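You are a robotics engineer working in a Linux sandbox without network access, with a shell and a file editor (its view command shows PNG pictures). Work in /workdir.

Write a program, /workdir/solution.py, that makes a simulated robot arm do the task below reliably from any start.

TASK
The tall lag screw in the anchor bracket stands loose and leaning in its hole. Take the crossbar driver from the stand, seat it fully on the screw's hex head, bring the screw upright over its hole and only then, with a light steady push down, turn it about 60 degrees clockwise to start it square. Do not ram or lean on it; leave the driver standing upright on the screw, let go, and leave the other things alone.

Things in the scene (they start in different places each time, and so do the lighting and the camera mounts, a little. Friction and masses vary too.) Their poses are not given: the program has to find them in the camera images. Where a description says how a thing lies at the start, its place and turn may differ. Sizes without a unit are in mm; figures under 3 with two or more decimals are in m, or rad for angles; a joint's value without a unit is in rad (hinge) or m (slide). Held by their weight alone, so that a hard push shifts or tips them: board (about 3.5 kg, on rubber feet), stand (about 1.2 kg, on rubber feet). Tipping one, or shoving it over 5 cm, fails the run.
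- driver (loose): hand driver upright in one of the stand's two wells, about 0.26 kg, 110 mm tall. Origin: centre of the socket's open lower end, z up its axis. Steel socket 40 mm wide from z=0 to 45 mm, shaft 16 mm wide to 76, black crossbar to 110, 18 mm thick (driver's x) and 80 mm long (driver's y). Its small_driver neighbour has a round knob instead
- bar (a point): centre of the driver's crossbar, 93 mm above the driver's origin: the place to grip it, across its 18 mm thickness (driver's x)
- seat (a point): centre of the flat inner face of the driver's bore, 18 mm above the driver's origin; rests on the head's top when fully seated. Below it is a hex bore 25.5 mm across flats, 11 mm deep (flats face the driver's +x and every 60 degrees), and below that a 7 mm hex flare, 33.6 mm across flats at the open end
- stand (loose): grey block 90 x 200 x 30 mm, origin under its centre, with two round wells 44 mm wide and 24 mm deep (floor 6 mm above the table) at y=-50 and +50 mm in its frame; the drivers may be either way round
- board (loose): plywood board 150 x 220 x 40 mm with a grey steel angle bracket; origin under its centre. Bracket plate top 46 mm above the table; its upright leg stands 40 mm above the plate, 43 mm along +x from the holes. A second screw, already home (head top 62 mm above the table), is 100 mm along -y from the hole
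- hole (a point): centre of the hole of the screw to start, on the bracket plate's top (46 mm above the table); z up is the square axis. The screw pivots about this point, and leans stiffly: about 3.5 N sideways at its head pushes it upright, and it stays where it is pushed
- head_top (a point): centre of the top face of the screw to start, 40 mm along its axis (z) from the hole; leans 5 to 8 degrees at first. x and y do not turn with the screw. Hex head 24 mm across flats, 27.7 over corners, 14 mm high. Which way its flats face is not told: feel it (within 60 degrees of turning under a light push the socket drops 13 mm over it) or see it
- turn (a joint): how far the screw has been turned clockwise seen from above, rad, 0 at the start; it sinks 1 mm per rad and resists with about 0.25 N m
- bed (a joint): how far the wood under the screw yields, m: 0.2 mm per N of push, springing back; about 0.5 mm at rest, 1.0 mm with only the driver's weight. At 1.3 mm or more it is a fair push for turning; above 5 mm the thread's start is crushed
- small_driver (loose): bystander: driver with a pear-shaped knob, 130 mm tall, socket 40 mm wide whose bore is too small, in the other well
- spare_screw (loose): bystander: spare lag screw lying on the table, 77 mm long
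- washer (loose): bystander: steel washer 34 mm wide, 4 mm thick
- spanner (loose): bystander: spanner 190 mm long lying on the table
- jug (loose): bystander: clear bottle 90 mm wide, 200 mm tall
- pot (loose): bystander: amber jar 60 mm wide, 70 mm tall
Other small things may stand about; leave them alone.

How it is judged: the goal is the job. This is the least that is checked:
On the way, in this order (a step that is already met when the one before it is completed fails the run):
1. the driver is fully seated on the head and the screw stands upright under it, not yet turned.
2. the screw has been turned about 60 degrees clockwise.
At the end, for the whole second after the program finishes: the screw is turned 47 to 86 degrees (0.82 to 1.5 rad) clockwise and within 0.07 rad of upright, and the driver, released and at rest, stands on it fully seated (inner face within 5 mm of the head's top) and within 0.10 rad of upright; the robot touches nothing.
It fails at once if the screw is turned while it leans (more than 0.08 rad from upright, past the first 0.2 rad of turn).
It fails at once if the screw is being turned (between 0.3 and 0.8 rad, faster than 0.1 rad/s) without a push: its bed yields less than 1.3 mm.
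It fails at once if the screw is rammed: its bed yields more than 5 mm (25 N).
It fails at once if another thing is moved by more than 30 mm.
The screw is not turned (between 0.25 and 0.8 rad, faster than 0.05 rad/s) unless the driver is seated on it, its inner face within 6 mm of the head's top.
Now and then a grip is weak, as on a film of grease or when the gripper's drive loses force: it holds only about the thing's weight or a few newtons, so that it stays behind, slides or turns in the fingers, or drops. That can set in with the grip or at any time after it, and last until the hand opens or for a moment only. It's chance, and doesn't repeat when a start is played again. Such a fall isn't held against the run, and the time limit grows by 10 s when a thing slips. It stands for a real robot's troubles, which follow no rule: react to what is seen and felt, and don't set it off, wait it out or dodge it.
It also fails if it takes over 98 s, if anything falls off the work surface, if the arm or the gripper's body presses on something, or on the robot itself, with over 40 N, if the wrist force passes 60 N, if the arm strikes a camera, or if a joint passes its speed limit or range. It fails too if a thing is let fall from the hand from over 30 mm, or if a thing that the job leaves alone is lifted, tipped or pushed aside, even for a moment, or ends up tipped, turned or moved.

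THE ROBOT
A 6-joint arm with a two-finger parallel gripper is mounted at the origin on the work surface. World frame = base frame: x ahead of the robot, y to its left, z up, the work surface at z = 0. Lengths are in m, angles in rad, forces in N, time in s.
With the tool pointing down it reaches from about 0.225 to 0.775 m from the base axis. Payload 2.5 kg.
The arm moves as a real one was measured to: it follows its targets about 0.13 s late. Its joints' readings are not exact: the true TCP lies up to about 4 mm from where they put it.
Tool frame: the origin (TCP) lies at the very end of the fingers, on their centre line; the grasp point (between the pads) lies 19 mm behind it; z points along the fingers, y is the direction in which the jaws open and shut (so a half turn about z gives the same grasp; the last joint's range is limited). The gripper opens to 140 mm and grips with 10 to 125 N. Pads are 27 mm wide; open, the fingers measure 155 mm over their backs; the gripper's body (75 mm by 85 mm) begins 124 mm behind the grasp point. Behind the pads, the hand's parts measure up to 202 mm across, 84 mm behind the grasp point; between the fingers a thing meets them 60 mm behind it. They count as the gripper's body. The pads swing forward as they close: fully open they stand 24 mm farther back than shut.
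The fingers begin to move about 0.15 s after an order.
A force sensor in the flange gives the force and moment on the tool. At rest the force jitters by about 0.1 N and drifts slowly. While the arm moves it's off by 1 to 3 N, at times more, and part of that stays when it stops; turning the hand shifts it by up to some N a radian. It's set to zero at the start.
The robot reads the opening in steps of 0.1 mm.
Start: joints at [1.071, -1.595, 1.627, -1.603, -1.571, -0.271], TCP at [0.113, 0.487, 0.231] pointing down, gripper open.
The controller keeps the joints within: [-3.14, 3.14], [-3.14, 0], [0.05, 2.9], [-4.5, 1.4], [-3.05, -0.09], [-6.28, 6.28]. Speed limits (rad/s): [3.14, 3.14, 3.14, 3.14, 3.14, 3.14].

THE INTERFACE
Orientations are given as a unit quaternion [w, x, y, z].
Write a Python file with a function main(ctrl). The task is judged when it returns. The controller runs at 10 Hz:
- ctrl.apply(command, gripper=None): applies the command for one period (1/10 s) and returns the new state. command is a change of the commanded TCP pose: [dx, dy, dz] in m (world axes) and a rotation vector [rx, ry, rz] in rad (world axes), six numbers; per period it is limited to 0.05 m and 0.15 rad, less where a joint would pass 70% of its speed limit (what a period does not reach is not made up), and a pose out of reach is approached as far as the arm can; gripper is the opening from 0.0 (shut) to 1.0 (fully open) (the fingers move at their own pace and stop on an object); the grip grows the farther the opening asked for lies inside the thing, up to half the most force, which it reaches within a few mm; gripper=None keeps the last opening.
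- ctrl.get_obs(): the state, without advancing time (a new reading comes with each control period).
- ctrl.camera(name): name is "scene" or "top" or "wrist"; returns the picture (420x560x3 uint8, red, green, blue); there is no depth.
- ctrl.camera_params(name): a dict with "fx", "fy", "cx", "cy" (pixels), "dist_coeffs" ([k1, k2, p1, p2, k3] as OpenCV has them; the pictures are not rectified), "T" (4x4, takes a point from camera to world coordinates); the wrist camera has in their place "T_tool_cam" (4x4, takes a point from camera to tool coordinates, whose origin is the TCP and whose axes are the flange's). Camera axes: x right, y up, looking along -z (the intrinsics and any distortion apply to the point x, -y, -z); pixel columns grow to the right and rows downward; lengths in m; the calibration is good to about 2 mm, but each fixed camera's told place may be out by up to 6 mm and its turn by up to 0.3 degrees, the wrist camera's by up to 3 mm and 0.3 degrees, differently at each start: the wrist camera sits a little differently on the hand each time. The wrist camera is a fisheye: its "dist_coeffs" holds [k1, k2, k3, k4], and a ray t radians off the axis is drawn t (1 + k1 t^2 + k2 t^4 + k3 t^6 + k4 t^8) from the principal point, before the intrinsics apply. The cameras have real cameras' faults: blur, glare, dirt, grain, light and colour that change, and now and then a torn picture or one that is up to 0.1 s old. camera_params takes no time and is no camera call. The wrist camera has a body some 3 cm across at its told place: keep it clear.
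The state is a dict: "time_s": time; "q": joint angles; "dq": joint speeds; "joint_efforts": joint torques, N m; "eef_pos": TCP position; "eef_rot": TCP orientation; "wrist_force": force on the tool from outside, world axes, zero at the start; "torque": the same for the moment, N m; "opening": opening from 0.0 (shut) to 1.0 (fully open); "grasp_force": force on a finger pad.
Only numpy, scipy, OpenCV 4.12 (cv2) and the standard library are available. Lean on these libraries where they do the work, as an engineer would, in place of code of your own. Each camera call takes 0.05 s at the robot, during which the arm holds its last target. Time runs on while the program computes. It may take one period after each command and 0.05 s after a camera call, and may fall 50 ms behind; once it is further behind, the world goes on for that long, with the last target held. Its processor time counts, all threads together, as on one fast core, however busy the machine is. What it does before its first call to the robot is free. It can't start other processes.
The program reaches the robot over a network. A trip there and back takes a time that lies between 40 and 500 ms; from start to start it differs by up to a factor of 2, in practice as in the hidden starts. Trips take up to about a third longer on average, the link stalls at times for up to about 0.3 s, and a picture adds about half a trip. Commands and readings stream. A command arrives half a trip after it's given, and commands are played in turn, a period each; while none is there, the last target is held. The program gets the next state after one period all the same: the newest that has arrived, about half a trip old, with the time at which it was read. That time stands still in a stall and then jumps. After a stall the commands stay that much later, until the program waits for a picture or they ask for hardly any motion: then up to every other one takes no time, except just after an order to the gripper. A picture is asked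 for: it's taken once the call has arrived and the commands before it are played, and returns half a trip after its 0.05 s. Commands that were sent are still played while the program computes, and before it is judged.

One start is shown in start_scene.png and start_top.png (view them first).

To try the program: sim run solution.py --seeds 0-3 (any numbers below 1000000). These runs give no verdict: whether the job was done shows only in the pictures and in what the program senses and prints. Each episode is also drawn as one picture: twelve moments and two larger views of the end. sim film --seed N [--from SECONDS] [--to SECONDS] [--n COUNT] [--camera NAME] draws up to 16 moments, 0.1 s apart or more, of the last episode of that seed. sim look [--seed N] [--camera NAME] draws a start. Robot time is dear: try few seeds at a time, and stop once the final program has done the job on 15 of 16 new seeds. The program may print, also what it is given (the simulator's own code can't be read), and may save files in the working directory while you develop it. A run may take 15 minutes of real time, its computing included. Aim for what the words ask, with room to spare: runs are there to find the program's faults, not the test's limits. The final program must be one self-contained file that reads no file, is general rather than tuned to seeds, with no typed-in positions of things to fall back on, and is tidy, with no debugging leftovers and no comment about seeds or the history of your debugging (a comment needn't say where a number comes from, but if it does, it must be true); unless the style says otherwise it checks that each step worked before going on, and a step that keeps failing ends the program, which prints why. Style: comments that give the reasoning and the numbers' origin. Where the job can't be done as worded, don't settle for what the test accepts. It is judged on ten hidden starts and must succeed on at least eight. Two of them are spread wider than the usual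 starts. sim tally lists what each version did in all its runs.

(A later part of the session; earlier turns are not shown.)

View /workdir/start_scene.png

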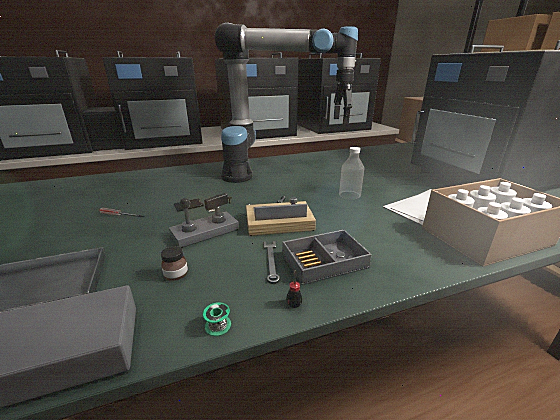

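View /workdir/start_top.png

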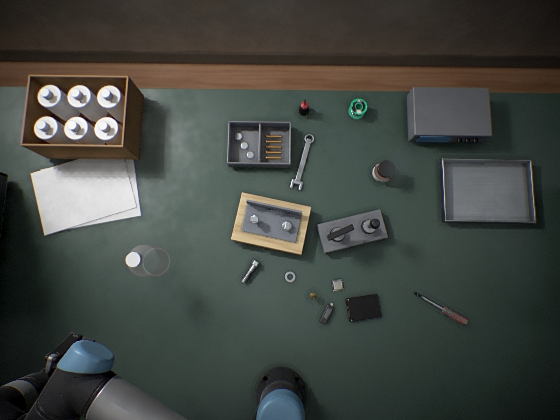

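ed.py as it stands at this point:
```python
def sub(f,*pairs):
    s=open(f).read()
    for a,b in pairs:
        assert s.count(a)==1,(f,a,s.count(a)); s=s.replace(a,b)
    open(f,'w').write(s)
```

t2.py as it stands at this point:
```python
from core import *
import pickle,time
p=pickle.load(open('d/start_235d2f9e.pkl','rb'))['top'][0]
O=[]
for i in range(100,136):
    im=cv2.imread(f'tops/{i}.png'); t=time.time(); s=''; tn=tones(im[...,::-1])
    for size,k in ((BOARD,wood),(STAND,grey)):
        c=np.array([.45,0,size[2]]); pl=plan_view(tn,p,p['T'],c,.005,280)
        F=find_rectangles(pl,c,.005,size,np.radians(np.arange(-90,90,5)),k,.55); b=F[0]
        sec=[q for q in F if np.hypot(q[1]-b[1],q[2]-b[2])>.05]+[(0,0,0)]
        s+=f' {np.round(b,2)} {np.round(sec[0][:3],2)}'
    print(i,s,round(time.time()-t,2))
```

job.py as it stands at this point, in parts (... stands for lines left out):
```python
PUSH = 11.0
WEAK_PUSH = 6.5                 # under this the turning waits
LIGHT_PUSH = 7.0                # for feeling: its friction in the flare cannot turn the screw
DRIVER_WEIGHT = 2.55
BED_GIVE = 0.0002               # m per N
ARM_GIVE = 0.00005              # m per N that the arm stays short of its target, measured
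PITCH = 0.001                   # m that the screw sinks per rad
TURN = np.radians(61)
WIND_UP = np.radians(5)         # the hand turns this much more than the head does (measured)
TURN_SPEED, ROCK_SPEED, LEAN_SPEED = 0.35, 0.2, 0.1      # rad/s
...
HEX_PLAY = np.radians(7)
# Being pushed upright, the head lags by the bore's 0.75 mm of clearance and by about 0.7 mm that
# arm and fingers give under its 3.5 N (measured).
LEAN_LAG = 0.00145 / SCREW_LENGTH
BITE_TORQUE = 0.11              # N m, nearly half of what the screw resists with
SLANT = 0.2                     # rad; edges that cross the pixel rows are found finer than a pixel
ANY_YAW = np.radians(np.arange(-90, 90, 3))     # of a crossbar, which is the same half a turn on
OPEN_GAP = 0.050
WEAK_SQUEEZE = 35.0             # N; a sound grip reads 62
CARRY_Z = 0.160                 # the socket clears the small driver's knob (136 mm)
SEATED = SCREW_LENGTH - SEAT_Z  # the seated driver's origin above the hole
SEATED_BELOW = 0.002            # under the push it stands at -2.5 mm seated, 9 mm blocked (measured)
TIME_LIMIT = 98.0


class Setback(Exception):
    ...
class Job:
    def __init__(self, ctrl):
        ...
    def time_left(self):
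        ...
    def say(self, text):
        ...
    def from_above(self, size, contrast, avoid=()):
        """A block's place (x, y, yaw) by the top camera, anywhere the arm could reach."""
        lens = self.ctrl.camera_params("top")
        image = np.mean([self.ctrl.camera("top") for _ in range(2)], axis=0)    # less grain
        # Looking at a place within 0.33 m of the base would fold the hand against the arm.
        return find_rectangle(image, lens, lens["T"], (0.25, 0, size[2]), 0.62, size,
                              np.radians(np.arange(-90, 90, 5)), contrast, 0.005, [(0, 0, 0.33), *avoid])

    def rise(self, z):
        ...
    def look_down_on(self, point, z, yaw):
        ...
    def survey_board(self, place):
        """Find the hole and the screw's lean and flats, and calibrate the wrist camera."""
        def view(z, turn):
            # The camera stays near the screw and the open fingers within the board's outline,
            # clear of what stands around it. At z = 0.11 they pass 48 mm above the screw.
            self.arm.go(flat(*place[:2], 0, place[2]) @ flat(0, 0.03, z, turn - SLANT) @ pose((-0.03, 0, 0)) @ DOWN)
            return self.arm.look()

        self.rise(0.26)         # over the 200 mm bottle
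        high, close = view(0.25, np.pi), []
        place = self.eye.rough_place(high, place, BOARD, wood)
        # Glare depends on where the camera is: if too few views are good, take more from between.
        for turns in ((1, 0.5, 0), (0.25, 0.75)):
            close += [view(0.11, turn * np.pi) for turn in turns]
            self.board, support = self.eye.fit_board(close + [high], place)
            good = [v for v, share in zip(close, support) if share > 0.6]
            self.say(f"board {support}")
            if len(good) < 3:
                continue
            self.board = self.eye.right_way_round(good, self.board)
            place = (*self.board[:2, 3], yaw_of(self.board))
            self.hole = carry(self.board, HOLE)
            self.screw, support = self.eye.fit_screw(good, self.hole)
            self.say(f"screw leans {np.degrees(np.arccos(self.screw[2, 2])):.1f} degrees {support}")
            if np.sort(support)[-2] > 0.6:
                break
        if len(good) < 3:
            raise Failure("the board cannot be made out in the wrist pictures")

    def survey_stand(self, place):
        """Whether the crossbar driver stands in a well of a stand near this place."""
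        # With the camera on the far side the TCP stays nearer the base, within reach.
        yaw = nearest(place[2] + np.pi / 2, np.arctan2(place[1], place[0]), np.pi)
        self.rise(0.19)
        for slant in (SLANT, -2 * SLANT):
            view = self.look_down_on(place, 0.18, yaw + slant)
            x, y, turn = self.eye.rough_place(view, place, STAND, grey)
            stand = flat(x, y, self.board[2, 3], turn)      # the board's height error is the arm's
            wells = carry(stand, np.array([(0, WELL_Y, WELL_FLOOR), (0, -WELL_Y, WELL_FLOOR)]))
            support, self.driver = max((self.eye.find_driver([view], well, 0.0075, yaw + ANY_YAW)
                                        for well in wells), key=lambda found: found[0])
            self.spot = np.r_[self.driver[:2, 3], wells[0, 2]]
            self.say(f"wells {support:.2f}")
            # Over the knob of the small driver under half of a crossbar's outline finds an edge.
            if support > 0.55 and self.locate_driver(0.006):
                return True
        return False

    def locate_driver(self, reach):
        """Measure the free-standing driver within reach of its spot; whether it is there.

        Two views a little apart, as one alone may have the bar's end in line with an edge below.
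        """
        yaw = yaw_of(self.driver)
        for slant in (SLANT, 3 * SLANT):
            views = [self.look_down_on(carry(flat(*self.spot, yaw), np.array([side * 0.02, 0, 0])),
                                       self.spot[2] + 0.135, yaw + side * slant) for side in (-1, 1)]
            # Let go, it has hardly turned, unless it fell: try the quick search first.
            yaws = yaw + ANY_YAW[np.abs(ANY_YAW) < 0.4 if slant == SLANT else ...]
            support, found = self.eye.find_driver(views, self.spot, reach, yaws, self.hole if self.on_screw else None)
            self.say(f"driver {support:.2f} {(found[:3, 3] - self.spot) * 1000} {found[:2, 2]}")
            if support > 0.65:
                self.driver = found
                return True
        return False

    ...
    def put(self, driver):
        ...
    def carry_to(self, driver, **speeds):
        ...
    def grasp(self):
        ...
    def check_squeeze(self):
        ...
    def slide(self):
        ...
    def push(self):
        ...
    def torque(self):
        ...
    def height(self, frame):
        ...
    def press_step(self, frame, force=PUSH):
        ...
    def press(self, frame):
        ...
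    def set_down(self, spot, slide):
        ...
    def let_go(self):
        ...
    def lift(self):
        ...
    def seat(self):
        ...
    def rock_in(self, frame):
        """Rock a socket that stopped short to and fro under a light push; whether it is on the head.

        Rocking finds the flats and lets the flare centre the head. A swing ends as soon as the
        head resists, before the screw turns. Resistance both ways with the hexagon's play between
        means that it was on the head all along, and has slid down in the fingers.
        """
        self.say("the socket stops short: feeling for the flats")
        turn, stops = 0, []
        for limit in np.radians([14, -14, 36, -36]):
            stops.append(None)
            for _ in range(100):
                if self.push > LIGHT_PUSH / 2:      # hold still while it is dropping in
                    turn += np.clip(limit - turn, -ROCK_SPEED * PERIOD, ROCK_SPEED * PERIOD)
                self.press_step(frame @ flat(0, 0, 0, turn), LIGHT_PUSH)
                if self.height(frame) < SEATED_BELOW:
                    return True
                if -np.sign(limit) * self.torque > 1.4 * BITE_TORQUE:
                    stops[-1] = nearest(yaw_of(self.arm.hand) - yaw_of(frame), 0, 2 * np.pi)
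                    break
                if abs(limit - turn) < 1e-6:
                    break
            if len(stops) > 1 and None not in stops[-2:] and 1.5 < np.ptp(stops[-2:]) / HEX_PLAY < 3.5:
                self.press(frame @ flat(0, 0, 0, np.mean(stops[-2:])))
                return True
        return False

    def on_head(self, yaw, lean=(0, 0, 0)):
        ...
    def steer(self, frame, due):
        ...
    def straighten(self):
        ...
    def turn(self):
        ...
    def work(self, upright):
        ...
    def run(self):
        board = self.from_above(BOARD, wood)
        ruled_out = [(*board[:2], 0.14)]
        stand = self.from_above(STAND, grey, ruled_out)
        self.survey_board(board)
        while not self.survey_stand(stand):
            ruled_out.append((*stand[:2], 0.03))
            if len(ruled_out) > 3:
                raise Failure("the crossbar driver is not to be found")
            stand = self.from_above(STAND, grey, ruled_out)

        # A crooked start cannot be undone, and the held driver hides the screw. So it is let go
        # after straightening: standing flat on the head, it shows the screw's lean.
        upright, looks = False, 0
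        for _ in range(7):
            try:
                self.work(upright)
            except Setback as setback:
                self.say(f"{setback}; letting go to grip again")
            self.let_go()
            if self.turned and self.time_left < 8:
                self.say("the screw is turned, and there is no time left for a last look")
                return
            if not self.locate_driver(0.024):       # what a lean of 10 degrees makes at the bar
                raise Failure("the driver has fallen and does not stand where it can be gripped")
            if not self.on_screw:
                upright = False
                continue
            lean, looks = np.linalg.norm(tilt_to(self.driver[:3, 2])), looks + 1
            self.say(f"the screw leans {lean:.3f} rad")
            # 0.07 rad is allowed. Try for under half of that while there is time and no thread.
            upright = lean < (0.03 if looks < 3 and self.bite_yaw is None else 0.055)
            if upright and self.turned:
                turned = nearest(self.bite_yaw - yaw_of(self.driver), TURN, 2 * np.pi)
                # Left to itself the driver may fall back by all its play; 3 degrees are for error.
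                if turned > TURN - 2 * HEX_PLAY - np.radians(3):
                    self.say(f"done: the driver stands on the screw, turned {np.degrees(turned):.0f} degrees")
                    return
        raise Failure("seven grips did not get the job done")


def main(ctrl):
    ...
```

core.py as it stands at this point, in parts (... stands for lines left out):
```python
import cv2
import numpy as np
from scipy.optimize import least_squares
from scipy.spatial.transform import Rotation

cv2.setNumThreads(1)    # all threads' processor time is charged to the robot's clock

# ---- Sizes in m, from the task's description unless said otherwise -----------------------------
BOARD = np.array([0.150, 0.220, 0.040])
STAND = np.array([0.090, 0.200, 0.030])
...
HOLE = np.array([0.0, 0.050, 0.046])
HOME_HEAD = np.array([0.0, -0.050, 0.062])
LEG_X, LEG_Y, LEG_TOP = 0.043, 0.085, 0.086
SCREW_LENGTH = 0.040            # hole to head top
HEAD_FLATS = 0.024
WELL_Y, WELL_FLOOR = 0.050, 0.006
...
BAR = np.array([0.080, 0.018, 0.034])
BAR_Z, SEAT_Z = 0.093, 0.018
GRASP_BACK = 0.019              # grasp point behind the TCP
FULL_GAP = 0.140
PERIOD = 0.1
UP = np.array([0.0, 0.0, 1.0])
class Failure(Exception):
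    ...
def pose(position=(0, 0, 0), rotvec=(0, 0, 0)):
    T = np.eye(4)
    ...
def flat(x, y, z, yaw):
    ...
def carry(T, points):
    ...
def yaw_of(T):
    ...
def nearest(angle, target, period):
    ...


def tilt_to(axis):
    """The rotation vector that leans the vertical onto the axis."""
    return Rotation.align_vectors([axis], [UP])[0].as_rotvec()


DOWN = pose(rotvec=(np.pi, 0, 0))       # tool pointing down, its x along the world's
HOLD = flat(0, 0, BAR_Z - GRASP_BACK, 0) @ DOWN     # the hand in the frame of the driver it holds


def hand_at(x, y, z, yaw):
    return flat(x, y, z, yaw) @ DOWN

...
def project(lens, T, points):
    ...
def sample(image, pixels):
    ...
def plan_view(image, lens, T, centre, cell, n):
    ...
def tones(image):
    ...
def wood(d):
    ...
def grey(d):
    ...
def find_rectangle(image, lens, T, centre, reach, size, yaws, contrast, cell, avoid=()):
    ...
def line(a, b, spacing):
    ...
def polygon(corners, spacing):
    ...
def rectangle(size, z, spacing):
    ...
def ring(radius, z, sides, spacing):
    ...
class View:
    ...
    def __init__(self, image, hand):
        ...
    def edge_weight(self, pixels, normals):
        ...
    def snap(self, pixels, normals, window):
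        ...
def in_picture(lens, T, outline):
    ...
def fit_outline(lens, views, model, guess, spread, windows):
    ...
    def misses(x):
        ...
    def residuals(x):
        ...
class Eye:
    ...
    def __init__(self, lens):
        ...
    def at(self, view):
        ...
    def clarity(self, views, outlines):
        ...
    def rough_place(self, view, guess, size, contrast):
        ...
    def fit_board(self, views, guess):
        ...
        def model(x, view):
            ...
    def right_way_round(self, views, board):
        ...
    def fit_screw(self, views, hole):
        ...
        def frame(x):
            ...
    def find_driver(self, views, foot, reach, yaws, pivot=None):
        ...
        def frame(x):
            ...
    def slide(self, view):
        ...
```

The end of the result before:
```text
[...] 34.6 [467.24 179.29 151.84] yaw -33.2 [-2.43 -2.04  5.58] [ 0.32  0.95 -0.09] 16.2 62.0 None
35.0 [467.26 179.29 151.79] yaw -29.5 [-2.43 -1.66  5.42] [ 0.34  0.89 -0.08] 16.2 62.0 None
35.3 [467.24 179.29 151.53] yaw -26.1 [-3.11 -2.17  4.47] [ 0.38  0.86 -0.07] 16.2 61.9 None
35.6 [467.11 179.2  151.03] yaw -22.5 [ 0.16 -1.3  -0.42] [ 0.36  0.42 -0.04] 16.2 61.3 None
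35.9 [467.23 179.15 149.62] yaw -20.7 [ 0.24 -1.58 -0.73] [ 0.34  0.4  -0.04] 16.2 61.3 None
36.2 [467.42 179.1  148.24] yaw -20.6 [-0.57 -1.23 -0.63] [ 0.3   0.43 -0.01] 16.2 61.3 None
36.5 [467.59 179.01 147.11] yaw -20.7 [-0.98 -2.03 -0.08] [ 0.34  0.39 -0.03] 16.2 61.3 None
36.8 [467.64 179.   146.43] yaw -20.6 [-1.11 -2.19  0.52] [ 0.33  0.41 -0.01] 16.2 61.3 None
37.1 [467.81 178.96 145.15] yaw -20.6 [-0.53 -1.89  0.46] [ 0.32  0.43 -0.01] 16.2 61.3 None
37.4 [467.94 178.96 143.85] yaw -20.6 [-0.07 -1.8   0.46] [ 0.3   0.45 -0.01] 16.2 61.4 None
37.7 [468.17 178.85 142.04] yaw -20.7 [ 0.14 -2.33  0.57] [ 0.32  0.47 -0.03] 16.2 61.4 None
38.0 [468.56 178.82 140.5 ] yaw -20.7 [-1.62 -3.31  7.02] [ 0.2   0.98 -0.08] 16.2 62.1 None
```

```bash
cd /workdir; python3 - <<'E'
from ed import sub
sub('job.py',
("WEAK_SQUEEZE = 35.0             # N; a sound grip reads 62","WEAK_SQUEEZE = 50.0             # N; a sound grip reads 61 to 67"),
("/ HEX_PLAY < 3.5:","/ HEX_PLAY < 4:"),
("within 0.33 m of","within 0.32 m of"),("(0, 0, 0.33)","(0, 0, 0.32)"),
("[(*board[:2], 0.14)]","[(*board[:2], 0.12)]      # the bracket is grey too, and about the stand's size"),
("        for turns in ((1, 0.5, 0), (0.25, 0.75)):","        for turns, needed in (((1, 0.5, 0), 0.6), ((0.25, 0.75), 0.45)):"),
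("if share > 0.6]","if share > needed]"),
('''            self.say(f"board {support}")\n''',''),
(''' degrees {support}")''',''' degrees")'''),
('''            self.say(f"screw leans {np.degrees(np.arccos(self.screw[2, 2])):.1f} degrees")''','''            self.say(f"found the screw, leaning {lean_of(self.screw):.3f} rad")'''),
("np.linalg.norm(tilt_to(self.driver[:3, 2])), looks + 1","lean_of(self.driver), looks + 1"),
('''            self.say(f"wells {support:.2f}")\n''',''),
('''            self.say(f"driver {support:.2f} {(found[:3, 3] - self.spot) * 1000} {found[:2, 2]}")\n''',''),
('''        for slant in (SLANT, 3 * SLANT):
''','''        pivot = self.hole if self.on_screw else None
        # Unless it fell it has hardly turned, so a quick search of the nearby yaws comes first.
        for slant, turns, needed in ((SLANT, ANY_YAW[np.abs(ANY_YAW) < 0.4], 0.65), (3 * SLANT, ANY_YAW, 0.5)):
'''),
('''            # Let go, it has hardly turned, unless it fell: try the quick search first.
            yaws = yaw + ANY_YAW[np.abs(ANY_YAW) < 0.4 if slant == SLANT else ...]
''',''),
("reach, yaws, self.hole if self.on_screw else None)","reach, yaw + turns, pivot)"),
("            if support > 0.65:","            if support > needed:"),
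)
sub('core.py',("DOWN = pose(",'''def lean_of(T):
    return np.linalg.norm(tilt_to(T[:3, 2]))


DOWN = pose('''),
("import cv2\nimport numpy",'''"""Start a leaning lag screw square with the crossbar driver.

1. The top camera gives the rough places of board and stand.
2. Wrist pictures of the board's outline give the hole and calibrate the wrist camera; the outline
   of the head gives the screw's lean and flats.
3. The driver is taken, slid onto the head along the screw's axis and swung upright about the hole.
4. It is let go and looked at. Only if the screw is upright is it gripped again, pushed and turned.

Whenever the grip gives way, the driver is let go where it has support, found and gripped again.
Poses are 4 x 4 matrices; lengths are in m, angles in rad, forces in N.
"""
import cv2
import numpy'''))
E
cat core.py arm.py job.py > solution.py; cat solution.py; awk 'length>115' solution.py; python3 -m pyflakes solution.py 2>&1 | head
```

```bash
cd /workdir; for s in $(seq 136 183); do p=$(sim look --seed $s --camera top | awk '{print $2}'); mv $p tops/$s.png; done; cat > t2.py <<'E'
from core import *
import pickle
p=pickle.load(open('d/start_235d2f9e.pkl','rb'))['top'][0]; O=[]; Y=np.radians(np.arange(-90,90,5))
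for i in range(100,184):
    im=cv2.imread(f'tops/{i}.png'); rgb=im[...,::-1].copy(); av=[(0,0,.32)]
    for size,k in ((BOARD,wood),(STAND,grey)):
        b=find_rectangle(rgb,p,p['T'],(.25,0,size[2]),.62,size,Y,k,.005,av); av.append((*b[:2],.12))
        cv2.polylines(im,[project(p,p['T'],carry(flat(*b[:2],0,b[2]),rectangle(size,size[2],.004)[:,0])).round().astype(np.int32)],True,(0,0,255) if k is wood else (255,0,0),2)
    O.append(cv2.resize(im[120:320,120:470],None,fx=.7,fy=.7,interpolation=cv2.INTER_AREA))
cv2.imwrite('m.png',np.vstack([np.hstack(O[i:i+7]) for i in range(0,84,7)]))
E
python3 t2.py
```

View /workdir/m.png

```text
"""Start a leaning lag screw square with the crossbar driver.

1. The top camera gives the rough places of board and stand.
2. Wrist pictures of the board's outline give the hole and calibrate the wrist camera; the outline
   of the head gives the screw's lean and flats.
3. The driver is taken, slid onto the head along the screw's axis and swung upright about the hole.
4. It is let go and looked at. Only if the screw is upright is it gripped again, pushed and turned.

Whenever the grip gives way, the driver is let go where it has support, found and gripped again.
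Poses are 4 x 4 matrices; lengths are in m, angles in rad, forces in N.
"""
import cv2
import numpy as np
from scipy.optimize import least_squares
from scipy.spatial.transform import Rotation

cv2.setNumThreads(1)    # all threads' processor time is charged to the robot's clock

# ---- Sizes in m, from the task's description unless said otherwise -----------------------------
BOARD = np.array([0.150, 0.220, 0.040])
STAND = np.array([0.090, 0.200, 0.030])
# Measured in rectified wrist pictures: the hole lies on the board's long axis, 50 mm from its
# centre, the bracket is 170 mm long, and a flat of the second screw's head faces its leg.
HOLE = np.array([0.0, 0.050, 0.046])
HOME_HEAD = np.array([0.0, -0.050, 0.062])
LEG_X, LEG_Y, LEG_TOP = 0.043, 0.085, 0.086
SCREW_LENGTH = 0.040            # hole to head top
HEAD_FLATS = 0.024
WELL_Y, WELL_FLOOR = 0.050, 0.006
# The driver's frame is used turned by a quarter, x along the crossbar, like the tool that holds it.
BAR = np.array([0.080, 0.018, 0.034])
BAR_Z, SEAT_Z = 0.093, 0.018
GRASP_BACK = 0.019              # grasp point behind the TCP
FULL_GAP = 0.140
PERIOD = 0.1
UP = np.array([0.0, 0.0, 1.0])


class Failure(Exception):
    """A step that cannot be made to work; its text says why."""


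# ---- Geometry ----------------------------------------------------------------------------------
def pose(position=(0, 0, 0), rotvec=(0, 0, 0)):
    T = np.eye(4)
    T[:3, :3] = Rotation.from_rotvec(rotvec).as_matrix()
    T[:3, 3] = position
    return T


def flat(x, y, z, yaw):
    return pose((x, y, z), yaw * UP)


def carry(T, points):
    return points @ T[:3, :3].T + T[:3, 3]


def yaw_of(T):
    return np.arctan2(T[1, 0], T[0, 0])


def nearest(angle, target, period):
    """The angle, give or take whole periods, that lies nearest to the target."""
    return angle + period * np.round((target - angle) / period)


def tilt_to(axis):
    """The rotation vector that leans the vertical onto the axis."""
    return Rotation.align_vectors([axis], [UP])[0].as_rotvec()


def lean_of(T):
    return np.linalg.norm(tilt_to(T[:3, 2]))


DOWN = pose(rotvec=(np.pi, 0, 0))       # tool pointing down, its x along the world's
HOLD = flat(0, 0, BAR_Z - GRASP_BACK, 0) @ DOWN     # the hand in the frame of the driver it holds


def hand_at(x, y, z, yaw):
    return flat(x, y, z, yaw) @ DOWN


# ---- Cameras -----------------------------------------------------------------------------------
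def project(lens, T, points):
    """Pixels of world points for a camera at T. Both lenses distort radially only."""
    c = (points - T[:3, 3]) @ T[:3, :3] * (1, -1, -1)
    r = np.hypot(c[..., 0], c[..., 1]) + 1e-12
    k = lens["dist_coeffs"]
    if "T_tool_cam" in lens:
        t, k = np.arctan2(r, c[..., 2]), [k[3], k[2], k[1], k[0], 1]
    else:
        t, k = r / c[..., 2], [k[4], k[1], k[0], 1]
    scale = t * np.polyval(k, t * t) / r
    return c[..., :2] * scale[..., None] * (lens["fx"], lens["fy"]) + (lens["cx"], lens["cy"])


def sample(image, pixels):
    return cv2.remap(image, pixels.astype(np.float32), None, cv2.INTER_CUBIC,
                     borderMode=cv2.BORDER_REPLICATE)


def plan_view(image, lens, T, centre, cell, n):
    """The level plane through centre as an n x n map, x along the columns and y along the rows."""
    steps = (np.arange(n) - n // 2) * cell
    x, y = np.meshgrid(steps, steps)
    return sample(image, project(lens, T, np.dstack([x, y, 0 * x]) + centre))


def tones(image):
    """Brightness, yellowness and greenness as log ratios, which exposure hardly changes."""
    r, g, b = cv2.split(np.log(cv2.GaussianBlur(image.astype(np.float32), (0, 0), 0.8) + 10))
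    return cv2.merge([(r + g + b) / 3, r - b, g - (r + b) / 2])


# Contrast of a thing against what lies around it, from the difference of their tones.
def wood(d):
    return d[..., 0] + 4 * d[..., 1]


def grey(d):
    return 0.5 * np.abs(d[..., 0]) - 8 * d[..., 2]


def find_rectangle(image, lens, T, centre, reach, size, yaws, contrast, cell, avoid=()):
    """The level rectangle within reach of centre that stands out most: (x, y, yaw).

    The weakest of the four sides counts most, so that a single strong edge does not win.
    avoid lists (x, y, radius) of places that are known to be something else.
    """
    n = 2 * int((reach + np.hypot(*size[:2]) / 2) / cell) + 8
    plan = plan_view(tones(image), lens, T, centre, cell, n)
    half = np.round(np.asarray(size[:2]) / 2 / cell).astype(int)
    steps = (np.arange(n) - n // 2) * cell
    allowed = (np.hypot(*np.meshgrid(steps, steps)) <= reach).astype(np.uint8)
    found = []
    for yaw in yaws:
        M = cv2.getRotationMatrix2D((n // 2, n // 2), np.degrees(yaw), 1)
        turned = cv2.warpAffine(plan, M, (n, n), borderMode=cv2.BORDER_REPLICATE)
        sides = []
        for axis, h, box in ((1, half[0], (1, 2 * half[1] - 1)), (0, half[1], (2 * half[0] - 1, 1))):
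            strips = cv2.blur(turned, box)
            step = np.roll(strips, 2, axis) - np.roll(strips, -2, axis)
            sides += [np.roll(contrast(step), -h, axis), np.roll(contrast(-step), h, axis)]
        score = np.min(sides, axis=0) + 0.3 * np.mean(sides, axis=0)
        frame, mask = flat(*centre, yaw), allowed.copy()
        for x, y, radius in avoid:
            spot = carry(np.linalg.inv(frame), np.array([x, y, 0]))[:2] / cell + n // 2
            cv2.circle(mask, spot.astype(int), int(radius / cell), 0, -1)
        _, best, _, (col, row) = cv2.minMaxLoc(score, mask)
        x, y, _ = carry(frame, np.array([steps[col], steps[row], 0]))
        found.append((best, x, y, yaw))
    return max(found)[1:]


# ---- Fitting outlines to wrist pictures --------------------------------------------------------
# An outline is an array [point, 2, xyz]: points on edges, each with a second point a little
# farther along its edge. Closed outlines run counter-clockwise seen from above.
def line(a, b, spacing):
    a, b = np.asarray(a, float), np.asarray(b, float)
    length = np.linalg.norm(b - a)
    count = max(1, round(length / spacing))
    t = (np.arange(count) + 1) / (count + 1)
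    return a + (t[:, None] + [0, 0.0005 / length])[..., None] * (b - a)


def polygon(corners, spacing):
    return np.vstack([line(a, b, spacing) for a, b in zip(corners, np.roll(corners, -1, 0))])


def rectangle(size, z, spacing):
    x, y = size[0] / 2, size[1] / 2
    return polygon([(-x, -y, z), (x, -y, z), (x, y, z), (-x, y, z)], spacing)


def ring(radius, z, sides, spacing):
    """A regular polygon with a flat facing +x; radius is measured to the flats."""
    a = (np.arange(sides) + 0.5) * 2 * np.pi / sides
    r = radius / np.cos(np.pi / sides)
    return polygon(np.c_[r * np.cos(a), r * np.sin(a), np.full(sides, z)], spacing)


class View:
    """A wrist picture and the pose of the hand that took it."""

    def __init__(self, image, hand):
        self.image, self.hand = image, hand
        self.smooth = cv2.GaussianBlur(image.astype(np.float32), (0, 0), 0.6)
        self.gradients = [cv2.Sobel(self.smooth, -1, *d, scale=1 / 8) for d in ((1, 0), (0, 1))]
        # What grain alone makes of a gradient: most of the picture's middle is plain table.
        self.grain = max(0.5, np.median(np.linalg.norm(self.gradients[1][100:260, 180:380], axis=2)))

    def edge_weight(self, pixels, normals):
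        """0 to 1 for how clear an edge is; it saturates, so that a glint cannot outvote a line."""
        across = sum(sample(g, pixels) * normals[..., [i]] for i, g in enumerate(self.gradients))
        strength = np.linalg.norm(across, axis=-1)
        return strength / (strength + 6 * self.grain)

    def snap(self, pixels, normals, window):
        """The strongest edge within window pixels of each point, to a fraction of a pixel."""
        steps = np.arange(-window - 1, window + 1.01, 0.5)
        along = normals[:, None, ::-1] * (-1, 1)
        probes = pixels[:, None] + steps[:, None] * normals[:, None]
        profile = np.mean([sample(self.smooth, probes + k * along) for k in (-1, 0, 1)], axis=0)
        slope = np.linalg.norm(profile[:, 2:] - profile[:, :-2], axis=2)
        peak = np.argmax(slope[:, 1:-1] * np.exp(-0.5 * (steps[2:-2] / window) ** 2), axis=1)
        a, b, c = (slope[np.arange(len(peak)), peak + i] for i in range(3))
        offset = steps[peak + 2] + 0.5 * np.clip(0.5 * (a - c) / np.minimum(a - 2 * b + c, -1e-6), -1, 1)
        return pixels + offset[:, None] * normals, b / (b + 6 * self.grain)


def in_picture(lens, T, outline):
    """An outline's pixels and its outward normals there."""
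    pixels = project(lens, T, outline)
    along = pixels[..., 1, :] - pixels[..., 0, :]
    along /= np.linalg.norm(along, axis=-1, keepdims=True)
    return pixels[..., 0, :], along[..., ::-1] * (-1, 1)


def fit_outline(lens, views, model, guess, spread, windows):
    """Adjust a model's parameters until its outline lies on the pictures' edges.

    model(parameters, view) gives the camera's pose and the outline in the world. spread is how far
    each parameter is expected to lie from its guess. One more parameter, not returned, lets the
    whole outline grow, as bright things do under glare. Returns the parameters and, for each view,
    the share of the outline that lies within half a pixel of a clear edge.
    """
    guess, spread = np.r_[guess, 0], np.r_[spread, 0.4]
    x = guess

    def misses(x):
        return [((project(lens, T, outline[:, 0]) - edge) * normal).sum(1) + x[-1]
                for view, (edge, _, normal) in zip(views, edges) for T, outline in [model(x[:-1], view)]]

    def residuals(x):
        # A clear edge is found to about 0.3 px. The robust loss is applied here, not by the
        # solver, so that it leaves the priors alone.
        r = np.concatenate([m * weight for m, (_, weight, _) in zip(misses(x), edges)]) / 0.3
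        return np.r_[np.sign(r) * softness * np.sqrt(np.log1p((r / softness) ** 2)), (x - guess) / spread]

    for window in windows:
        edges, softness = [], window / 1.5
        for view in views:
            pixels, normals = in_picture(lens, *model(x[:-1], view))
            edges.append((*view.snap(pixels, normals, window), normals))
        x = least_squares(residuals, x, x_scale=spread, max_nfev=5).x
    return x[:-1], np.array([np.mean((np.abs(m) < 0.5) & (weight > 0.35))
                             for m, (_, weight, _) in zip(misses(x), edges)])


class Eye:
    """The wrist camera, with its mount as far as it has been calibrated."""

    def __init__(self, lens):
        self.lens, self.mount = lens, np.array(lens["T_tool_cam"])

    def at(self, view):
        return view.hand @ self.mount

    def clarity(self, views, outlines):
        """Mean edge weight along each of many outlines [outline, point, 2, xyz]."""
        return np.mean([v.edge_weight(*in_picture(self.lens, self.at(v), outlines)).mean(1)
                        for v in views], axis=0)

    def rough_place(self, view, guess, size, contrast):
        """Bring a block's place (x, y, yaw) from the top camera's 15 mm down to about 2 mm."""
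        yaws = guess[2] + np.radians(np.arange(-8, 9, 2))
        return find_rectangle(view.image, self.lens, self.at(view), (*guess[:2], size[2]), 0.025,
                              size, yaws, contrast, 0.002)

    def fit_board(self, views, guess):
        """The board's pose, fitted together with the camera's mount.

        An error of the mount turns with the hand and the board does not, so views half a turn
        apart tell the two from each other. The pose comes out in the frame of the joint readings,
        which is the one the arm is commanded in: its 4 mm error cancels near the board.
        """
        told = np.array(self.lens["T_tool_cam"])
        outline = rectangle(BOARD, BOARD[2], 0.006)

        def model(x, view):
            return view.hand @ told @ pose(x[4:7], x[7:]), carry(flat(*x[:4]), outline)

        x, support = fit_outline(self.lens, views, model, np.r_[guess[:2], 0, guess[2], np.zeros(6)],
                                 [0.01, 0.01, 0.003, 0.05] + [0.003] * 3 + [0.004] * 3, (6, 4, 2.5, 1.5, 1.5))
        self.mount = told @ pose(x[4:7], x[7:])
        return flat(*x[:4]), support

    def right_way_round(self, views, board):
        """The board's outline is the same half a turn on; its leg and the second screw are not."""
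        leg = line((LEG_X, -LEG_Y, LEG_TOP), (LEG_X, LEG_Y, LEG_TOP), 0.007)
        marks = np.vstack([leg, ring(HEAD_FLATS / 2, 0, 6, 0.003) + HOME_HEAD])
        ways = [board, board @ flat(0, 0, 0, np.pi)]
        scores = self.clarity(views, np.array([carry(way, marks) for way in ways]))
        return ways[int(scores[1] > scores[0] + 0.05)]      # in doubt, the leg is on the far side

    def fit_screw(self, views, hole):
        """The screw's frame: origin in the hole, z along its axis, x facing a flat of its head."""
        head = ring(HEAD_FLATS / 2, SCREW_LENGTH, 6, 0.003)

        def frame(x):
            return pose(hole, (x[0], x[1], 0)) @ pose(rotvec=x[2] * UP)

        # Search all leans of 3.5 to 9.5 degrees (5 to 8 are told) and all turns of the hexagon.
        grid = np.arange(-0.17, 0.171, 0.017)
        leans = np.array([(a, b, 0) for a in grid for b in grid if 0.06 < np.hypot(a, b) < 0.166])
        turns = np.radians(np.arange(0, 60, 5))
        heads = np.array([carry(pose(rotvec=t * UP), head) for t in turns])
        outlines = np.vstack([carry(pose(hole, lean), heads) for lean in leans])
        scores = self.clarity(views, outlines).reshape(len(leans), len(turns))
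        i, j = np.unravel_index(scores.argmax(), scores.shape)
        x, support = fit_outline(self.lens, views, lambda x, v: (self.at(v), carry(frame(x), head)),
                                 [*leans[i, :2], turns[j]], [0.02, 0.02, 0.1], (1.5, 1))
        return frame(x), support

    def find_driver(self, views, foot, reach, yaws, pivot=None):
        """A standing driver whose crossbar is within reach of above foot: (support, frame).

        It stands level unless a pivot is given: on the screw it leans about the hole. The bar's top
        is 132 mm above that, so half a millimetre there tells the screw's lean to 0.004 rad.
        """
        top = BAR_Z + BAR[2] / 2
        # Search by sharp edges alone: the black bar's gloss can outshine the table.
        grid = np.arange(-reach, reach + 1e-4, 0.0015)
        places = foot + [(a, b, 0) for a in grid for b in grid if np.hypot(a, b) <= reach]
< truncated lines 327-544 >
...ailure("the board cannot be made out in the wrist pictures")

    def survey_stand(self, place):
        """Whether the crossbar driver stands in a well of a stand near this place."""
        # With the camera on the far side the TCP stays nearer the base, within reach.
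        yaw = nearest(place[2] + np.pi / 2, np.arctan2(place[1], place[0]), np.pi)
        self.rise(0.19)
        for slant in (SLANT, -2 * SLANT):
            view = self.look_down_on(place, 0.18, yaw + slant)
            x, y, turn = self.eye.rough_place(view, place, STAND, grey)
            stand = flat(x, y, self.board[2, 3], turn)      # the board's height error is the arm's
            wells = carry(stand, np.array([(0, WELL_Y, WELL_FLOOR), (0, -WELL_Y, WELL_FLOOR)]))
            support, self.driver = max((self.eye.find_driver([view], well, 0.0075, yaw + ANY_YAW)
                                        for well in wells), key=lambda found: found[0])
            self.spot = np.r_[self.driver[:2, 3], wells[0, 2]]
            # Over the knob of the small driver under half of a crossbar's outline finds an edge.
            if support > 0.55 and self.locate_driver(0.006):
                return True
        return False

    def locate_driver(self, reach):
        """Measure the free-standing driver within reach of its spot; whether it is there.

        Two views a little apart, as one alone may have the bar's end in line with an edge below.
        """
        yaw = yaw_of(self.driver)
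        pivot = self.hole if self.on_screw else None
        # Unless it fell it has hardly turned, so a quick search of the nearby yaws comes first.
        for slant, turns, needed in ((SLANT, ANY_YAW[np.abs(ANY_YAW) < 0.4], 0.65), (3 * SLANT, ANY_YAW, 0.5)):
            views = [self.look_down_on(carry(flat(*self.spot, yaw), np.array([side * 0.02, 0, 0])),
                                       self.spot[2] + 0.135, yaw + side * slant) for side in (-1, 1)]
            support, found = self.eye.find_driver(views, self.spot, reach, yaw + turns, pivot)
            if support > needed:
                self.driver = found
                return True
        return False

    # -- Holding the driver --
    def put(self, driver):
        """One period towards this pose of the driver, minding that the fingers still hold it."""
        self.driver = driver
        self.arm.step(driver @ HOLD)
        if abs(self.arm.gap - self.grip_gap) > 0.004:
            raise Setback("the driver left the fingers or turned them apart")

    def carry_to(self, driver, **speeds):
        for hand in self.arm.path(driver @ HOLD, **speeds):
            self.put(hand @ np.linalg.inv(HOLD))

    def grasp(self):
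        hand = self.driver @ HOLD
        self.arm.move(hand @ pose((0, 0, -0.06)), gap=OPEN_GAP)
        self.arm.go(hand, speed=0.1)
        # Pushes are counted from the load of a hand that carries the driver.
        self.zero = self.arm.load() - np.r_[DRIVER_WEIGHT * UP, 0, 0, 0]
        self.arm.set_gap(0)
        self.grip_gap = self.arm.gap
        if abs(self.grip_gap - BAR[1]) > 0.005:
            raise Setback(f"the fingers closed to {1000 * self.grip_gap:.0f} mm, not on the crossbar")
        self.check_squeeze()

    def check_squeeze(self):
        if self.arm.state["grasp_force"] < WEAK_SQUEEZE:
            raise Setback(f"the fingers squeeze with only {self.arm.state['grasp_force']:.0f} N")

    def slide(self):
        """How far the hanging driver is seen to have slid down."""
        self.arm.settle()
        return self.eye.slide(self.arm.look())

    @property
    def push(self):
        return self.arm.state["wrist_force"][2] - self.zero[2]

    @property
    def torque(self):
        """About the driver's axis; positive while it drives the screw clockwise."""
        return (self.arm.state["torque"] - self.zero[3:]) @ self.driver[:3, 2]

    def height(self, frame):
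        """The driver's height along a frame's z axis, by the latest reading."""
        return (np.linalg.inv(frame) @ self.arm.hand @ np.linalg.inv(HOLD))[2, 3]

    def press_step(self, frame, force=PUSH):
        """One period of pushing the driver down a frame's z axis with this force.

        The target is set from a height and a force that were read together, only as far ahead as
        the bed needs to give for that force. However late readings come, it cannot ram the screw.
        """
        lead = np.clip(force - self.push, -force, force) * BED_GIVE + force * ARM_GIVE
        self.put(frame @ pose((self.height(frame) - lead) * UP))

    def press(self, frame):
        """Push until the driver stands firm; its height then."""
        heights = []
        for _ in range(150):
            self.press_step(frame)
            if self.arm.fresh:
                heights = heights + [self.height(frame)] if self.push > 0.7 * PUSH else []
            if len(heights) >= 5 and np.ptp(heights[-5:]) < 0.0003:
                return heights[-1]
            if self.height(frame) < -0.008:     # heights are known to 4 mm, and the bed gives 2
                break
        raise Setback("the driver slid in the fingers under the push")

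    def set_down(self, spot, slide):
        """Stand the held driver on a level spot, so that it can be gripped afresh."""
        frame = flat(*(spot + slide * UP), yaw_of(self.driver))
        self.spot, self.on_screw = spot, False
        self.carry_to(pose((CARRY_Z - self.driver[2, 3]) * UP) @ self.driver)
        self.carry_to(frame @ pose((CARRY_Z - frame[2, 3]) * UP))
        self.carry_to(frame @ pose(0.006 * UP), speed=0.1)
        self.arm.settle()
        self.zero = self.arm.load()
        # Nothing gives here as the bed does, so creep and stop at the first touch.
        for _ in range(120):
            self.press_step(frame, 4.0)
            if self.push > 3 or self.height(frame) < -0.006 - slide:
                break
        self.put(frame @ pose(self.height(frame) * UP))

    def let_go(self):
        # Eased off first: fingers that spring open flick the driver round in its play.
        if self.arm.gap > BAR[1] / 2:
            for gap in self.arm.gap + np.linspace(-0.0005, 0.0025, 5):
                self.arm.step(gap=gap)
        self.arm.set_gap(OPEN_GAP)
        self.arm.move(self.arm.target @ pose((0, 0, -0.07)), speed=0.12)

    # -- The steps --
    def lift(self):
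        """Raise the driver, first only so far that a weak grip leaves it standing where it is."""
        start = self.driver
        self.carry_to(start @ pose(0.014 * UP), speed=0.04)
        # A shadow that looks like a slide would do so every time: believe it once only.
        slide = 0 if self.slid_before else self.slide()
        self.slid_before |= bool(slide)
        if slide or self.arm.state["grasp_force"] < WEAK_SQUEEZE:
            self.carry_to(start @ pose(min(slide + 0.002, 0.014) * UP), speed=0.04)
            raise Setback("the grip is too weak to lift the driver")
        self.carry_to(pose((CARRY_Z - start[2, 3]) * UP) @ start)

    def seat(self):
        """Slide the socket onto the head along the leaning screw's own axis."""
        between_screws = carry(self.board, HOLE[2] * UP)
        # The bore's flats face across the bar, a quarter turn (30 degrees, on a hexagon) from x.
        yaw = nearest(yaw_of(self.screw) + np.pi / 6, yaw_of(self.driver), np.pi / 3)
        seen = self.screw @ flat(0, 0, SEATED, yaw - yaw_of(self.screw))
        self.carry_to(seen @ pose((CARRY_Z - seen[2, 3]) * UP))
        self.spot, self.on_screw = self.hole + SEATED * UP, True
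        self.carry_to(seen @ pose((SEAT_Z + 0.006 + self.slide()) * UP), speed=0.1)
        self.arm.settle()
        self.zero = self.arm.load()
        if self.press(seen) > SEATED_BELOW and not self.rock_in(seen):
            # It may have turned in the fingers, and may hang as much too low as it stopped short.
            self.set_down(between_screws, self.height(seen) + 0.003)
            raise Setback("the socket does not go over the head")
        self.say("the driver is seated")

    def rock_in(self, frame):
        """Rock a socket that stopped short to and fro under a light push; whether it is on the head.

        Rocking finds the flats and lets the flare centre the head. A swing ends as soon as the
        head resists, before the screw turns. Resistance both ways with the hexagon's play between
        means that it was on the head all along, and has slid down in the fingers.
        """
        self.say("the socket stops short: feeling for the flats")
        turn, stops = 0, []
        for limit in np.radians([14, -14, 36, -36]):
            stops.append(None)
            for _ in range(100):
                if self.push > LIGHT_PUSH / 2:      # hold still while it is dropping in
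                    turn += np.clip(limit - turn, -ROCK_SPEED * PERIOD, ROCK_SPEED * PERIOD)
                self.press_step(frame @ flat(0, 0, 0, turn), LIGHT_PUSH)
                if self.height(frame) < SEATED_BELOW:
                    return True
                if -np.sign(limit) * self.torque > 1.4 * BITE_TORQUE:
                    stops[-1] = nearest(yaw_of(self.arm.hand) - yaw_of(frame), 0, 2 * np.pi)
                    break
                if abs(limit - turn) < 1e-6:
                    break
            if len(stops) > 1 and None not in stops[-2:] and 1.5 < np.ptp(stops[-2:]) / HEX_PLAY < 4:
                self.press(frame @ flat(0, 0, 0, np.mean(stops[-2:])))
                return True
        return False

    def on_head(self, yaw, lean=(0, 0, 0)):
        """The frame of a driver seated on the screw, leant about the hole by a rotation vector."""
        return pose(self.hole, lean) @ flat(0, 0, SEATED, yaw)

    def steer(self, frame, due):
        """One period of steady push on the seated driver, which is due to stand at this height."""
        self.press_step(frame)
        self.check_squeeze()
        self.weak_pushes = self.weak_pushes + self.arm.fresh if self.push < WEAK_PUSH else 0
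        # 1.5 mm too low is more than an error of the force reading would make: that takes 6 N.
        if self.weak_pushes > 1 or self.height(frame) < due - 0.0015:
            raise Setback("the driver slid in the fingers under the push")

    def straighten(self):
        """Swing the seated driver, and the screw in it, upright about the hole."""
        lean, yaw = tilt_to(self.driver[:3, 2]), yaw_of(self.driver)
        due = self.press(self.on_head(yaw, lean))
        # The screw stays where it is pushed: go beyond upright by its lag, then come back.
        beyond = -lean * LEAN_LAG / max(np.linalg.norm(lean), LEAN_LAG)
        for a, b in ((lean, beyond), (beyond, 0 * lean)):
            for now in [*np.linspace(a, b, 2 + int(np.linalg.norm(b - a) / (LEAN_SPEED * PERIOD))), b]:
                self.steer(self.on_head(yaw, now), due)

    def turn(self):
        """Turn clockwise, counting from where the torque shows that the socket drives the head."""
        start = yaw = yaw_of(self.driver)
        due = self.press(self.on_head(yaw))
        periods_at_goal = 0
        while periods_at_goal < 4:      # the arm follows late
            goal = -np.inf if self.bite_yaw is None else nearest(self.bite_yaw - TURN - WIND_UP, start, 2 * np.pi)
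            if self.push > WEAK_PUSH:       # never turn without the push
                yaw = max(goal, yaw - TURN_SPEED * PERIOD)
            periods_at_goal += yaw == goal
            self.steer(self.on_head(yaw), due - PITCH * (start - yaw))
            if self.bite_yaw is None:
                actual = nearest(yaw_of(self.arm.hand), start, 2 * np.pi)
                if self.torque > BITE_TORQUE:
                    self.bite_yaw = actual
                elif start - actual > 3 * HEX_PLAY:
                    raise Setback("the socket turns without driving the screw")
        self.turned = True
        self.carry_to(self.driver @ flat(0, 0, 0, HEX_PLAY))        # take the torque off

    def work(self, upright):
        """With one grip, take the job as far as it can go before the next look."""
        self.grasp()
        if not self.on_screw:
            self.lift()
            self.seat()
        self.straighten()
        if upright or self.time_left < 26:      # a look, a new grip and the turn take some 20 s
            self.turn()
        # Take the push off, so that nothing springs when the fingers open.
        self.carry_to(self.driver @ pose((PUSH - DRIVER_WEIGHT) * (BED_GIVE + ARM_GIVE) * UP))

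    def run(self):
        board = self.from_above(BOARD, wood)
        ruled_out = [(*board[:2], 0.12)]      # the bracket is grey too, and about the stand's size
        stand = self.from_above(STAND, grey, ruled_out)
        self.survey_board(board)
        while not self.survey_stand(stand):
            ruled_out.append((*stand[:2], 0.03))
            if len(ruled_out) > 3:
                raise Failure("the crossbar driver is not to be found")
            stand = self.from_above(STAND, grey, ruled_out)

        # A crooked start cannot be undone, and the held driver hides the screw. So it is let go
        # after straightening: standing flat on the head, it shows the screw's lean.
        upright, looks = False, 0
        for _ in range(7):
            try:
                self.work(upright)
            except Setback as setback:
                self.say(f"{setback}; letting go to grip again")
            self.let_go()
            if self.turned and self.time_left < 8:
                self.say("the screw is turned, and there is no time left for a last look")
                return
            if not self.locate_driver(0.024):       # what a lean of 10 degrees makes at the bar
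                raise Failure("the driver has fallen and does not stand where it can be gripped")
            if not self.on_screw:
                upright = False
                continue
            lean, looks = lean_of(self.driver), looks + 1
            self.say(f"the screw leans {lean:.3f} rad")
            # 0.07 rad is allowed. Try for under half of that while there is time and no thread.
            upright = lean < (0.03 if looks < 3 and self.bite_yaw is None else 0.055)
            if upright and self.turned:
                turned = nearest(self.bite_yaw - yaw_of(self.driver), TURN, 2 * np.pi)
                # Left to itself the driver may fall back by all its play; 3 degrees are for error.
                if turned > TURN - 2 * HEX_PLAY - np.radians(3):
                    self.say(f"done: the driver stands on the screw, turned {np.degrees(turned):.0f} degrees")
                    return
        raise Failure("seven grips did not get the job done")


def main(ctrl):
    try:
        Job(ctrl).run()
    except Failure as failure:
        print(f"Stopped: {failure}")
            self.arm.go(flat(*place[:2], 0, place[2]) @ flat(0, 0.03, z, turn - SLANT) @ pose((-0.03, 0, 0)) @ DOWN)
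```

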